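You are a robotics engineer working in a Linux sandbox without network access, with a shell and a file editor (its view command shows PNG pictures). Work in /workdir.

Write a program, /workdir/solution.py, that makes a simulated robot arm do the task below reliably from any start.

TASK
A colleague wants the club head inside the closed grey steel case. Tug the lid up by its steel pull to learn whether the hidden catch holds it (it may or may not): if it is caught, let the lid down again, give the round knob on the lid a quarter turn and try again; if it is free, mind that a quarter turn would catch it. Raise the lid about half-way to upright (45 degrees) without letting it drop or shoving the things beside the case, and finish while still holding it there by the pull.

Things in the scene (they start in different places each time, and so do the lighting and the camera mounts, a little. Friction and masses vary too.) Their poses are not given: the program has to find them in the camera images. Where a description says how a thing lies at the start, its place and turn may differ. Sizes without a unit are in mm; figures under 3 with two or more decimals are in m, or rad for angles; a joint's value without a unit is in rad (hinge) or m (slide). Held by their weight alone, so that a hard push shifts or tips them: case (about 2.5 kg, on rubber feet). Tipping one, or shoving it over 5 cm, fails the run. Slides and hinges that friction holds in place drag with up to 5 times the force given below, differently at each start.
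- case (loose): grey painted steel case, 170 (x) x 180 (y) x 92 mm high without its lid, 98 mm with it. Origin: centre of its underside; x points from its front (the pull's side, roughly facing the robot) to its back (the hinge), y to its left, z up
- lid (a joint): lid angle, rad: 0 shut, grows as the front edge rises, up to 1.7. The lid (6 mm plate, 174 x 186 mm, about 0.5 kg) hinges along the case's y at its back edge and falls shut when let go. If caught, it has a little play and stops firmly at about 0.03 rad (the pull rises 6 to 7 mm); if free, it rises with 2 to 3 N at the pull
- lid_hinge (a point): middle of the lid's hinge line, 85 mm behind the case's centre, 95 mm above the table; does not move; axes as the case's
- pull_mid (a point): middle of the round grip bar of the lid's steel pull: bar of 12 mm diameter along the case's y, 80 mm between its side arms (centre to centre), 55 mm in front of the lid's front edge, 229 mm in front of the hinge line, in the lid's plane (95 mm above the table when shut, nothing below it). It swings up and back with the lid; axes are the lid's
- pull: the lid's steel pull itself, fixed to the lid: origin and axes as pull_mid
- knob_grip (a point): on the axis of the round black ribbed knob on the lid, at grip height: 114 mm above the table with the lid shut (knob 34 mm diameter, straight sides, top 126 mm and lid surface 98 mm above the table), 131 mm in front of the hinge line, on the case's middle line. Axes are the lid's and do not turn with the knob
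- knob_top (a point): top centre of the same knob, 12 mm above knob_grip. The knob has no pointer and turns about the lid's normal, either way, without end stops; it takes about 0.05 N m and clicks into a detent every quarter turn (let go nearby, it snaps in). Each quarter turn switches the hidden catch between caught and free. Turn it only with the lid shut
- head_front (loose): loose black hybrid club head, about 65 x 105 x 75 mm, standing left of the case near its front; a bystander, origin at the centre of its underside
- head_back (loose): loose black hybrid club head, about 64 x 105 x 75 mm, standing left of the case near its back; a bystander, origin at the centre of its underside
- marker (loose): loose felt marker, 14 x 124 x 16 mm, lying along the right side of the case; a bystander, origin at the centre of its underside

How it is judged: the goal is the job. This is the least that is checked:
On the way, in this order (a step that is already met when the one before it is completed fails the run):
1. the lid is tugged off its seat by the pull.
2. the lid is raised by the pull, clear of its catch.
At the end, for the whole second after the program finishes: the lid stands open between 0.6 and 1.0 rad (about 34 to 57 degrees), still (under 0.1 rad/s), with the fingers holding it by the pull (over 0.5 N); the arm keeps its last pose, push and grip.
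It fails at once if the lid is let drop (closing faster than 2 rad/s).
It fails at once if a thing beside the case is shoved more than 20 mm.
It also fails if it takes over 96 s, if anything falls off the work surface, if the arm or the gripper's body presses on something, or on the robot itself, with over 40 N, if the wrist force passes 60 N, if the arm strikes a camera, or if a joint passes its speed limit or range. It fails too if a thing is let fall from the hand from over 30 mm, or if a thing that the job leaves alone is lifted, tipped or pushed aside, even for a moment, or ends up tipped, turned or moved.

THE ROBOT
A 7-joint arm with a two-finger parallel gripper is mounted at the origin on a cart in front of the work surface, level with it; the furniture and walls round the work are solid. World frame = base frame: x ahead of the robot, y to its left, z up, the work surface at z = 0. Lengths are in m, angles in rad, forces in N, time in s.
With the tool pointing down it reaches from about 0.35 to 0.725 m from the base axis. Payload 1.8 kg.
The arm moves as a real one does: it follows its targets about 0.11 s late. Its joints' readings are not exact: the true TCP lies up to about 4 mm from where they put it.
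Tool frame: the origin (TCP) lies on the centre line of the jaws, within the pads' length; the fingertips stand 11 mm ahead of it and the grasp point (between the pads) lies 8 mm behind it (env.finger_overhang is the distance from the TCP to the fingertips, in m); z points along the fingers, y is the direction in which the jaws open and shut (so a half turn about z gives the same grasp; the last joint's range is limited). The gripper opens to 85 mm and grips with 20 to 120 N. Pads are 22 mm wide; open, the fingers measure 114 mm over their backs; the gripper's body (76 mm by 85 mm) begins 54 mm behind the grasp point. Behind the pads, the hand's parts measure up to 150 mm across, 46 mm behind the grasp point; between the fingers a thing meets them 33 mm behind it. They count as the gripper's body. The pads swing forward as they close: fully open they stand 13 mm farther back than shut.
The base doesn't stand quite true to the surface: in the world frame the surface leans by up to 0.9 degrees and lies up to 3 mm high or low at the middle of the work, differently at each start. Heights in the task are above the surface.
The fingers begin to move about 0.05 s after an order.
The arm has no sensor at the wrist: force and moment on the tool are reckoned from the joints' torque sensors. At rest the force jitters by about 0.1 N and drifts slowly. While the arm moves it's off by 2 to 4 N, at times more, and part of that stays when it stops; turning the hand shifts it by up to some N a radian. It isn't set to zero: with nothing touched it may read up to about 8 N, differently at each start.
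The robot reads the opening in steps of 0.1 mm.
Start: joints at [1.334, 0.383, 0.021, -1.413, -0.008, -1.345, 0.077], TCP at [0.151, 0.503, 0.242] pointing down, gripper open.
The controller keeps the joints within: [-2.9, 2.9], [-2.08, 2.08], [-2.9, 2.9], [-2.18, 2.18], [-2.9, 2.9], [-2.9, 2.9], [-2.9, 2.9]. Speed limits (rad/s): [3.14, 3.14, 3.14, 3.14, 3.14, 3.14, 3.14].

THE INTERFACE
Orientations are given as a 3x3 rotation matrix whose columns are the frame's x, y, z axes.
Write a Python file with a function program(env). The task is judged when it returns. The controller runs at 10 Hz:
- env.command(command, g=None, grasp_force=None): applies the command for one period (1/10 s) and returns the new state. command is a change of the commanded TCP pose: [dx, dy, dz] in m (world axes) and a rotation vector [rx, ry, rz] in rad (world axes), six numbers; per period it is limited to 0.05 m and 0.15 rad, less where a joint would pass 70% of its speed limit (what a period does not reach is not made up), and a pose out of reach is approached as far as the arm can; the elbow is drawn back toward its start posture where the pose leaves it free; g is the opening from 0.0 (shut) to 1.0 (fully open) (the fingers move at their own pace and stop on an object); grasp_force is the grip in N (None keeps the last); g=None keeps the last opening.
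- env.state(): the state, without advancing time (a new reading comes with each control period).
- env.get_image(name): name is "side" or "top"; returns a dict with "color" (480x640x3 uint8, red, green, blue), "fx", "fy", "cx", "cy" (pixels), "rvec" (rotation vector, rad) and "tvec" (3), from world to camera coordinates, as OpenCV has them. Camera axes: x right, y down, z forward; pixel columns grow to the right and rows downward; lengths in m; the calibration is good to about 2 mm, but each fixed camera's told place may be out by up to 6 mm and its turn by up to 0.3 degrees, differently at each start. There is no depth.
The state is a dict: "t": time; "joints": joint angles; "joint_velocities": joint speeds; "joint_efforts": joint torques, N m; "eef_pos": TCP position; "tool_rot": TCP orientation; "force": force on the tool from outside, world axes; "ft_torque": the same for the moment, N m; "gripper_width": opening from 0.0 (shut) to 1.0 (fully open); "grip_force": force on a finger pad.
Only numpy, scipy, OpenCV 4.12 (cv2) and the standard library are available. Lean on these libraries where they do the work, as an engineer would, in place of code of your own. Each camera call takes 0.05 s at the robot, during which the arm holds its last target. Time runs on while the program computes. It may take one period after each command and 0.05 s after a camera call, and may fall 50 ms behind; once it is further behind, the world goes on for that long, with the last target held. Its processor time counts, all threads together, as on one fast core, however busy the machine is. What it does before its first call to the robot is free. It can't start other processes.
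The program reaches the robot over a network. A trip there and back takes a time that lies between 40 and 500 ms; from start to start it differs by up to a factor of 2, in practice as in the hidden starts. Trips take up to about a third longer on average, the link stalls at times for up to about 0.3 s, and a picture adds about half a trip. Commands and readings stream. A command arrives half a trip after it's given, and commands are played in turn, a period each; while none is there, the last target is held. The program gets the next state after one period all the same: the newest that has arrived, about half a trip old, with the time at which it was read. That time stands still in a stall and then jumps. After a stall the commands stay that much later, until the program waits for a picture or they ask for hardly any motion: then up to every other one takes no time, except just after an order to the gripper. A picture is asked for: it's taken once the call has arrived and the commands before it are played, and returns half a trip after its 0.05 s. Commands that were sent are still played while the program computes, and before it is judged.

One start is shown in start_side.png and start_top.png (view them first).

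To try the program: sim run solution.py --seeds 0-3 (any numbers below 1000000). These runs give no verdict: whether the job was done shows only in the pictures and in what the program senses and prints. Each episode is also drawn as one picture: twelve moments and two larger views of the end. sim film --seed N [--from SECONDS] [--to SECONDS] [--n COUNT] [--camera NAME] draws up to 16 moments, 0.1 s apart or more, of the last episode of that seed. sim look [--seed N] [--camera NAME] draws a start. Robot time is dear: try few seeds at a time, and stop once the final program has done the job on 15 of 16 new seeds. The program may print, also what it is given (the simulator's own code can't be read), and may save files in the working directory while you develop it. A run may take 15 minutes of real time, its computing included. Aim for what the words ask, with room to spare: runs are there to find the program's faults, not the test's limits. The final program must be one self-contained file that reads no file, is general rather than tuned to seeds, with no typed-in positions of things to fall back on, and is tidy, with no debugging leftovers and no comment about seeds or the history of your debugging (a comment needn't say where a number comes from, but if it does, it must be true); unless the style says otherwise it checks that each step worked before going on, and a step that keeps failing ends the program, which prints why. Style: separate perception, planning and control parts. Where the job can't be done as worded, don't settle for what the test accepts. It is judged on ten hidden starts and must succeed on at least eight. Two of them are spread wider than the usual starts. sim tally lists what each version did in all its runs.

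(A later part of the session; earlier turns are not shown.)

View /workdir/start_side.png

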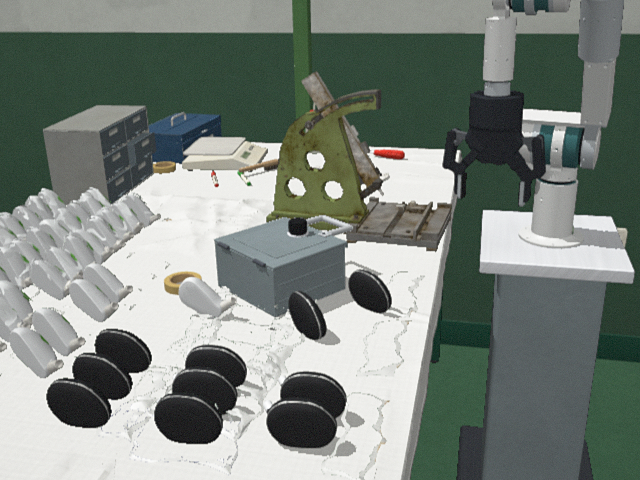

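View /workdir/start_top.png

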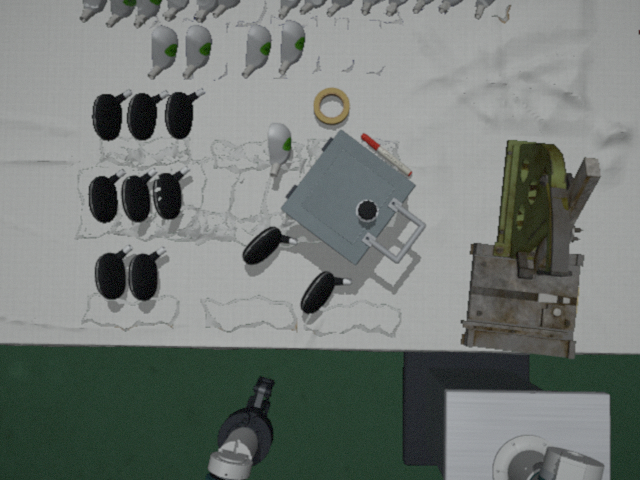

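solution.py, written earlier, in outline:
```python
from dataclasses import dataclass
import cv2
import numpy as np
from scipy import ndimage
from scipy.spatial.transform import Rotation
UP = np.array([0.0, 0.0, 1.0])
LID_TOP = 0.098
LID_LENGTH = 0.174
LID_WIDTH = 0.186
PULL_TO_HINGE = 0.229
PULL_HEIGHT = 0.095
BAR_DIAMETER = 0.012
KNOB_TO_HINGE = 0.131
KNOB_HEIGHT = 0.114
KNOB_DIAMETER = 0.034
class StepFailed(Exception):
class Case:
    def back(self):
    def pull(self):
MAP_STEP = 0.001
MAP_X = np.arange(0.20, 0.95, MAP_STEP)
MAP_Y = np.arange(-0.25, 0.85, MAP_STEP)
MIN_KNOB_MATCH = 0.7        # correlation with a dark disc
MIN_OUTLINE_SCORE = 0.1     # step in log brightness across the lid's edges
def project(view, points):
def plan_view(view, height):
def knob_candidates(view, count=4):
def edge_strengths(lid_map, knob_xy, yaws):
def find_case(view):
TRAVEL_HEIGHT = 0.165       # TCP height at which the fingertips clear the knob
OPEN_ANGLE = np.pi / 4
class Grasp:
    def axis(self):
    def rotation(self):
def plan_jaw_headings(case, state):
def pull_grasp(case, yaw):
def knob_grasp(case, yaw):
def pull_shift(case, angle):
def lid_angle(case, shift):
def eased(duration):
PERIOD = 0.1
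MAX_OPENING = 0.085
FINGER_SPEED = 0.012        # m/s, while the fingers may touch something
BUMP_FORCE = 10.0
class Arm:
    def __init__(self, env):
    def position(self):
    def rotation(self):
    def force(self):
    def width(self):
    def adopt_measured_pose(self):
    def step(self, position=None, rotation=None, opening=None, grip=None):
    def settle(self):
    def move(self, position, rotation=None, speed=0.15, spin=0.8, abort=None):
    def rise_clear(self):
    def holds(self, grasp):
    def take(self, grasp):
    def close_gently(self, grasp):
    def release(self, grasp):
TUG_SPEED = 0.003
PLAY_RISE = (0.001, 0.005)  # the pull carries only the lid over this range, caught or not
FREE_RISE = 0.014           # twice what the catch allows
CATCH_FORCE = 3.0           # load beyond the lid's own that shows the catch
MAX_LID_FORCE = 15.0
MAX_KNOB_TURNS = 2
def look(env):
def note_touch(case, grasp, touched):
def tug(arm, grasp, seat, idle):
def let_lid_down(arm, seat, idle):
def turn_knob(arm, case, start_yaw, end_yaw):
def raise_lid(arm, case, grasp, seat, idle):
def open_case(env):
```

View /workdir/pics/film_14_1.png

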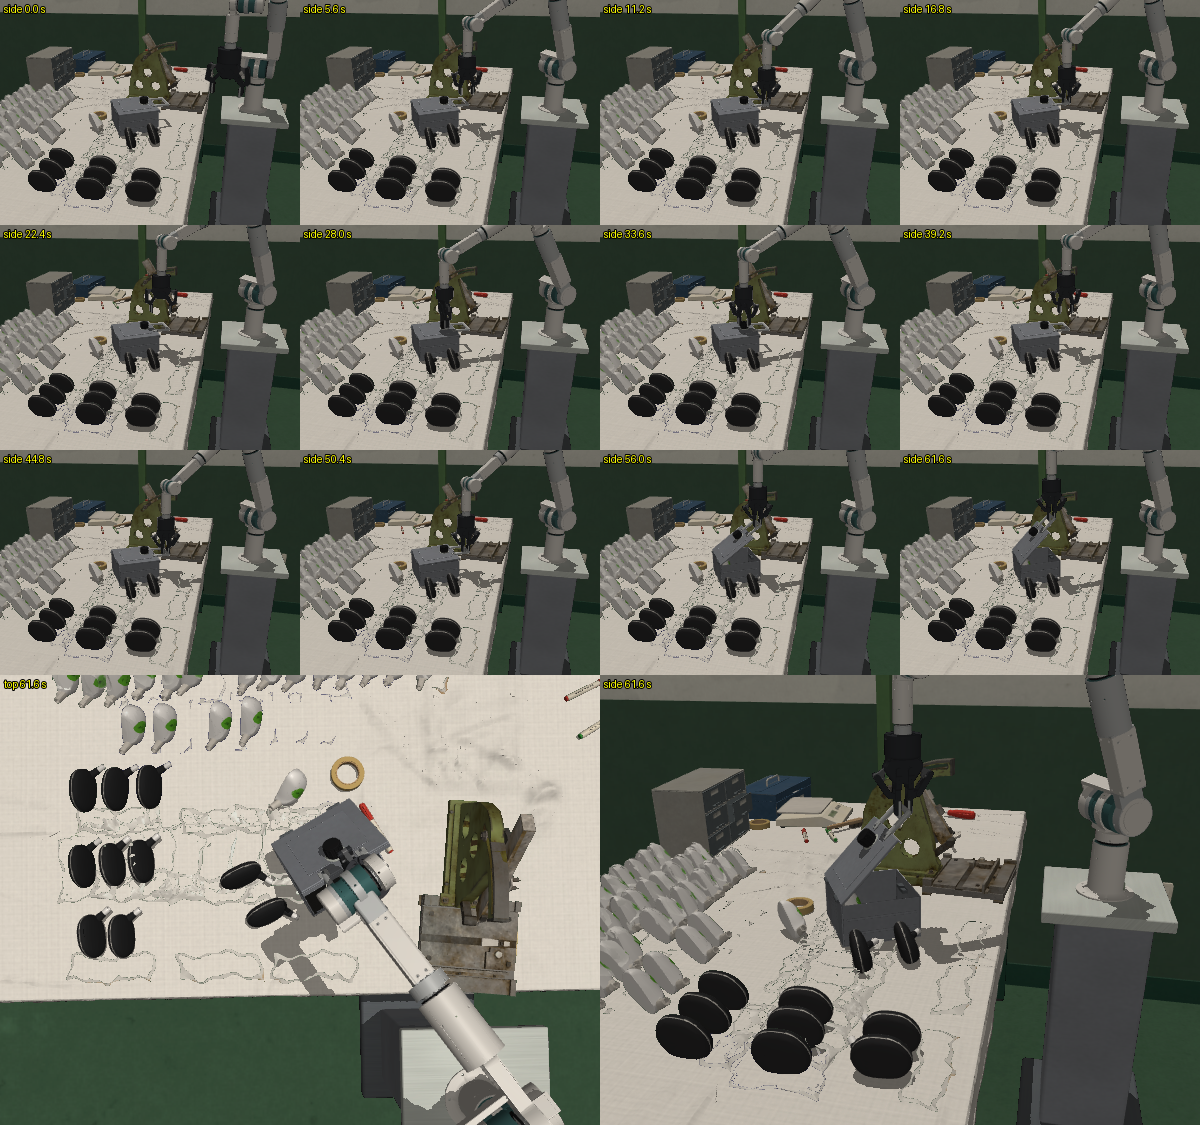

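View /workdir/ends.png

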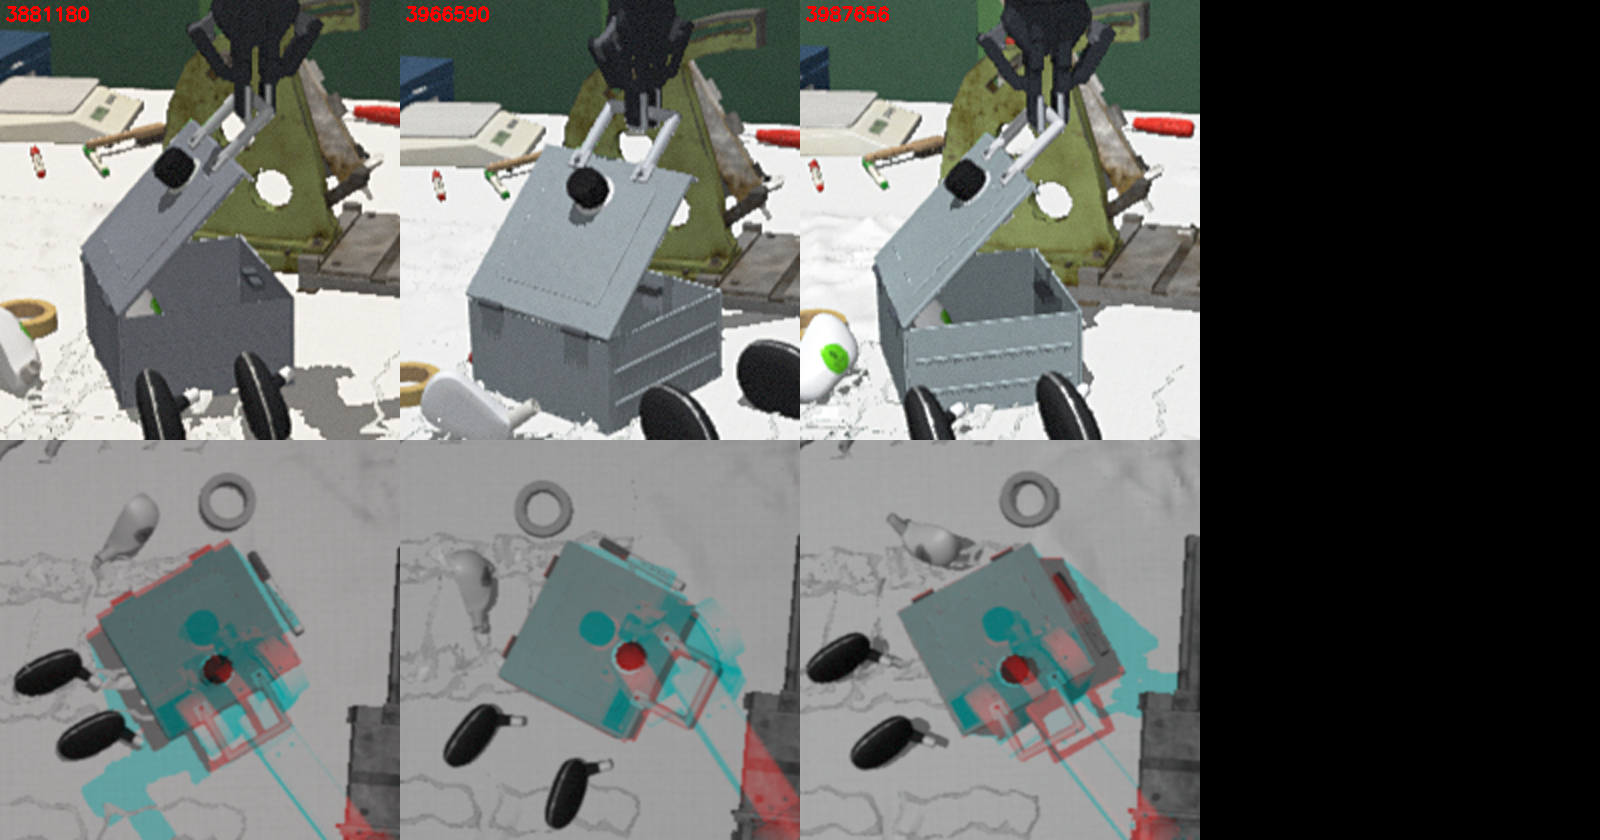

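```bash
cd /workdir; sim film --seed 1 --from 1 --to 61 --n 2 --camera side; sim film --seed 1 --from 16 --to 61 --n 16 --camera top; ls -t pics | head -3; python3 - <<'E'
import pickle,numpy as np,cv2,glob
from solution import *
np.set_printoptions(precision=1,suppress=True,linewidth=150)
d=pickle.load(open('data/r_3881180.pkl','rb'));g=pickle.load(open('data/g_3881180.pkl','rb'))
cv2.imwrite('cmp.png',np.hstack([cv2.resize(x['side']['color'][150:330,200:400,::-1],None,fx=4,fy=4,interpolation=cv2.INTER_CUBIC) for x in (g,d['end'])]))
b=d['back'];B=np.array([b,np.cross([0,0,1],b),[0,0,1]]);L=d['log']
for i in list(range(260,370,5))+list(range(430,len(L),5)):
    l=L[i];print(i,l['tag'][1:3],B@(l['eef_pos']-d['pull'])*1e3,B@(l['cmd']-d['pull'])*1e3,B@(l['force']-L[415]['force']),np.degrees(B@l['tool_rot'][:,2])[:2])
E
```

View /workdir/cmp.png

```text
picture: /workdir/pics/part_0_1.png
picture: /workdir/pics/part_1_1.png
part_1_1.png
part_0_1.png
film_14_2.png
260 ['settle', 'take'] [99.2 -0.  23.4] [99.5 -0.  24. ] [-5.2 -1.5 -1.3] [-0.1 -0. ]
265 ['close_gently', 'take'] [99.1 -0.  22.9] [99.5 -0.  24. ] [-5.7 -2.3 -2.1] [-0.1 -0. ]
270 ['close_gently', 'take'] [99.3 -0.  24. ] [99.5  0.  24. ] [-5.6 -2.  -1.9] [-0.  0.]
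275 ['close_gently', 'take'] [99.3  0.  24. ] [99.5 -0.  24. ] [-5.3 -1.6 -2. ] [-0.  0.]
280 ['close_gently', 'take'] [99.6 -1.5 24.3] [99.5 -0.9 24. ] [-7.2 -1.9  0.3] [ 0.  -0.1]
285 ['close_gently', 'take'] [99.5 -4.5 24.5] [99.5 -3.9 24. ] [-3.8 -2.4 -2.5] [ 0.  -0.4]
290 ['close_gently', 'take'] [99.6 -7.4 24.6] [99.5 -6.9 24. ] [-5.2 -3.4  0.5] [ 0.1 -0.3]
295 ['close_gently', 'take'] [ 99.6 -10.4  24.8] [99.5 -9.8 24. ] [-6.1 -4.7  3. ] [ 0.1 -0.3]
300 ['close_gently', 'take'] [ 99.6 -11.8  25. ] [ 99.5 -11.8  24. ] [-4.5 -3.5  5. ] [ 0.1 -0.2]
305 ['settle', 'close_gently'] [ 99.5 -11.9  25. ] [ 99.5 -11.8  24. ] [-4.  -2.8  4.8] [ 0.1 -0. ]
310 ['settle', 'close_gently'] [ 99.5 -11.9  25. ] [ 99.5 -11.9  24. ] [-4.2 -3.3  5.1] [ 0.1 -0. ]
315 ['move', 'turn_knob'] [ 99.5 -11.9  25. ] [ 99.5 -11.9  24. ] [-4.4 -3.1  4.8] [ 0.1 -0. ]
320 ['move', 'turn_knob'] [ 99.5 -11.8  24.9] [ 99.5 -11.9  24. ] [-4.8 -4.4  7.3] [0.1 0. ]
325 ['move', 'turn_knob'] [ 99.5 -11.3  24.8] [ 99.5 -11.9  24. ] [-4.1 -5.6  6.7] [0.  0.1]
330 ['move', 'turn_knob'] [ 99.1 -10.7  24.7] [ 99.5 -11.9  24. ] [-4.1 -5.2  5.2] [-0.   0.2]
335 ['move', 'turn_knob'] [ 98.6 -10.2  24.6] [ 99.5 -11.9  24. ] [-2.9 -5.9  6.3] [-0.   0.3]
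340 ['move', 'turn_knob'] [ 98.2 -10.1  24.5] [ 99.5 -11.9  24. ] [-3.  -5.4  7.4] [-0.1  0.3]
345 ['settle', 'turn_knob'] [ 97.9 -10.1  24.5] [ 99.5 -11.9  24. ] [ 1.9 -4.8  5.7] [-0.   0.3]
350 ['release', 'turn_knob'] [ 98.  -10.2  24.6] [ 99.5 -11.9  24. ] [-2.2 -3.5  6.4] [-0.1  0.2]
355 ['settle', 'release'] [98.9 -8.  23.3] [ 99.5 -11.9  24. ] [ 0.9  0.1 -0. ] [-0.1  0.5]
360 ['settle', 'release'] [ 99.3 -10.4  24.1] [ 99.5 -11.9  24. ] [-0.7 -1.4 -0.7] [-0. -0.]
365 ['move', 'rise_clear'] [ 99.3 -11.   24. ] [ 99.5 -11.9  33.1] [ 0.2 -1.8 -0.1] [-0. -0.]
430 ['close_gently', 'take'] [  0.4 -11.9  -8. ] [  0.6 -11.9  -7. ] [-0.5  0.5 -0.7] [-0.1 -0. ]
435 ['close_gently', 'take'] [  0.1 -11.9  -8.1] [  0.5 -11.9  -7. ] [-0.8 -0.9 -0.7] [-0.1 -0. ]
440 ['close_gently', 'take'] [ -0.  -11.9  -8.1] [  0.3 -11.9  -7. ] [-0.4 -0.6 -0.8] [-0.1 -0. ]
445 ['close_gently', 'take'] [ -0.2 -11.8  -7.9] [  0.4 -11.9  -7. ] [-2.1 -1.3  0.9] [-0.1  0. ]
450 ['settle', 'close_gently'] [ -0.2 -11.8  -7.8] [  0.1 -11.9  -7. ] [-1.6 -1.3 -0.1] [-0.1 -0. ]
455 ['settle', 'close_gently'] [ -0.2 -11.8  -7.8] [ -0.2 -11.9  -7. ] [-2.7 -1.2  0.5] [-0.1  0. ]
460 ['settle', 'close_gently'] [ -0.2 -11.8  -7.8] [ -0.2 -11.9  -7. ] [-4.  -1.1  0.9] [-0.1 -0. ]
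465 ['tug', 'open_case'] [ -0.1 -11.8  -7.8] [ -0.2 -11.9  -5.5] [-3.8 -1.1  0.6] [-0.1 -0. ]
470 ['tug', 'open_case'] [ -0.2 -11.8  -7.7] [ -0.2 -11.9  -4. ] [-1.3 -1.5 -4.1] [-0.1 -0. ]
475 ['tug', 'open_case'] [ -0.2 -11.8  -4.7] [ -0.2 -11.9  -2.5] [ 2.2 -1.3 -3. ] [-0.1 -0. ]
480 ['tug', 'open_case'] [ -0.1 -11.9  -3.1] [ -0.2 -11.9  -1. ] [ 2.6 -1.4 -3. ] [-0. -0.]
485 ['tug', 'open_case'] [ -0.1 -11.9  -1.5] [ -0.2 -11.9   0.5] [ 1.8 -1.9 -3.2] [-0. -0.]
490 ['tug', 'open_case'] [ -0.  -11.9   0. ] [ -0.2 -11.9   2. ] [ 2.3 -2.2 -4.9] [-0. -0.]
495 ['tug', 'open_case'] [ -0.  -11.8   1.5] [ -0.2 -11.9   3.5] [ 2.4 -2.8 -3.4] [-0. -0.]
500 ['tug', 'open_case'] [  0.  -11.9   3.1] [ -0.2 -11.9   5. ] [ 3.3 -1.  -2.7] [-0. -0.]
505 ['tug', 'open_case'] [  0.1 -11.9   4.6] [ -0.2 -11.9   6.5] [ 5.9 -1.8 -3.3] [-0. -0.]
510 ['tug', 'open_case'] [  0.2 -11.9   6.1] [ -0.2 -11.9   8. ] [ 6.  -0.  -5.1] [-0. -0.]
515 ['raise_lid', 'open_case'] [  0.3 -11.9   7.6] [ -0.  -11.9  10.4] [ 6.5 -0.2 -5.5] [ 0. -0.]
520 ['raise_lid', 'open_case'] [  0.6 -11.9  10.9] [  0.7 -11.9  18.3] [ 6.6  0.3 -5.8] [ 0. -0.]
525 ['raise_lid', 'open_case'] [  1.6 -11.9  19.9] [  2.4 -11.9  31. ] [ 6.4  0.1 -5.3] [0.1 0. ]
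530 ['raise_lid', 'open_case'] [  3.9 -11.9  33.3] [  5.6 -11.9  47.1] [ 7.1 -0.4 -7.3] [0.1 0. ]
535 ['raise_lid', 'open_case'] [  7.3 -12.   49.7] [ 10.8 -11.9  65.4] [ 6.9 -1.1 -7.2] [0.1 0. ]
540 ['raise_lid', 'open_case'] [ 12.3 -12.1  67.7] [ 18.  -11.9  84.4] [ 7.2 -1.4 -7.2] [-0.   0.1]
545 ['raise_lid', 'open_case'] [ 19.2 -12.1  86. ] [ 26.9 -11.9 103. ] [  7.6  -0.1 -10.5] [-0.1  0.1]
550 ['raise_lid', 'open_case'] [ 27.9 -12.1 105. ] [ 37.  -11.9 119.9] [ 6.8 -0.2 -7.9] [-0.1  0.2]
555 ['raise_lid', 'open_case'] [ 37.4 -12.  122.3] [ 47.3 -11.9 134.2] [ 6.5 -0.4 -9.7] [0.  0.2]
560 ['raise_lid', 'open_case'] [ 47.5 -12.1 135.8] [ 56.4 -11.9 145.3] [  6.6  -0.  -10.7] [-0.1  0.3]
565 ['raise_lid', 'open_case'] [ 55.8 -12.1 145.8] [ 63.2 -11.9 152.7] [ 4.8 -0.1 -9.9] [-0.2  0.3]
570 ['raise_lid', 'open_case'] [ 61.7 -12.1 152.1] [ 66.4 -11.9 155.9] [  6.6   0.  -10.2] [-0.2  0.3]
575 ['settle', 'raise_lid'] [ 63.9 -12.1 154.3] [ 66.5 -11.9 156. ] [  7.5   0.2 -10.4] [-0.2  0.3]
580 ['settle', 'raise_lid'] [ 64.  -12.1 154.3] [ 66.5 -11.9 156. ] [ 6.8  0.6 -9.9] [-0.3  0.3]
585 ['settle', 'raise_lid'] [ 65.2 -12.2 155.4] [ 66.5 -11.9 156. ] [ 3.5 -1.3 -9. ] [-0.2  0. ]
```

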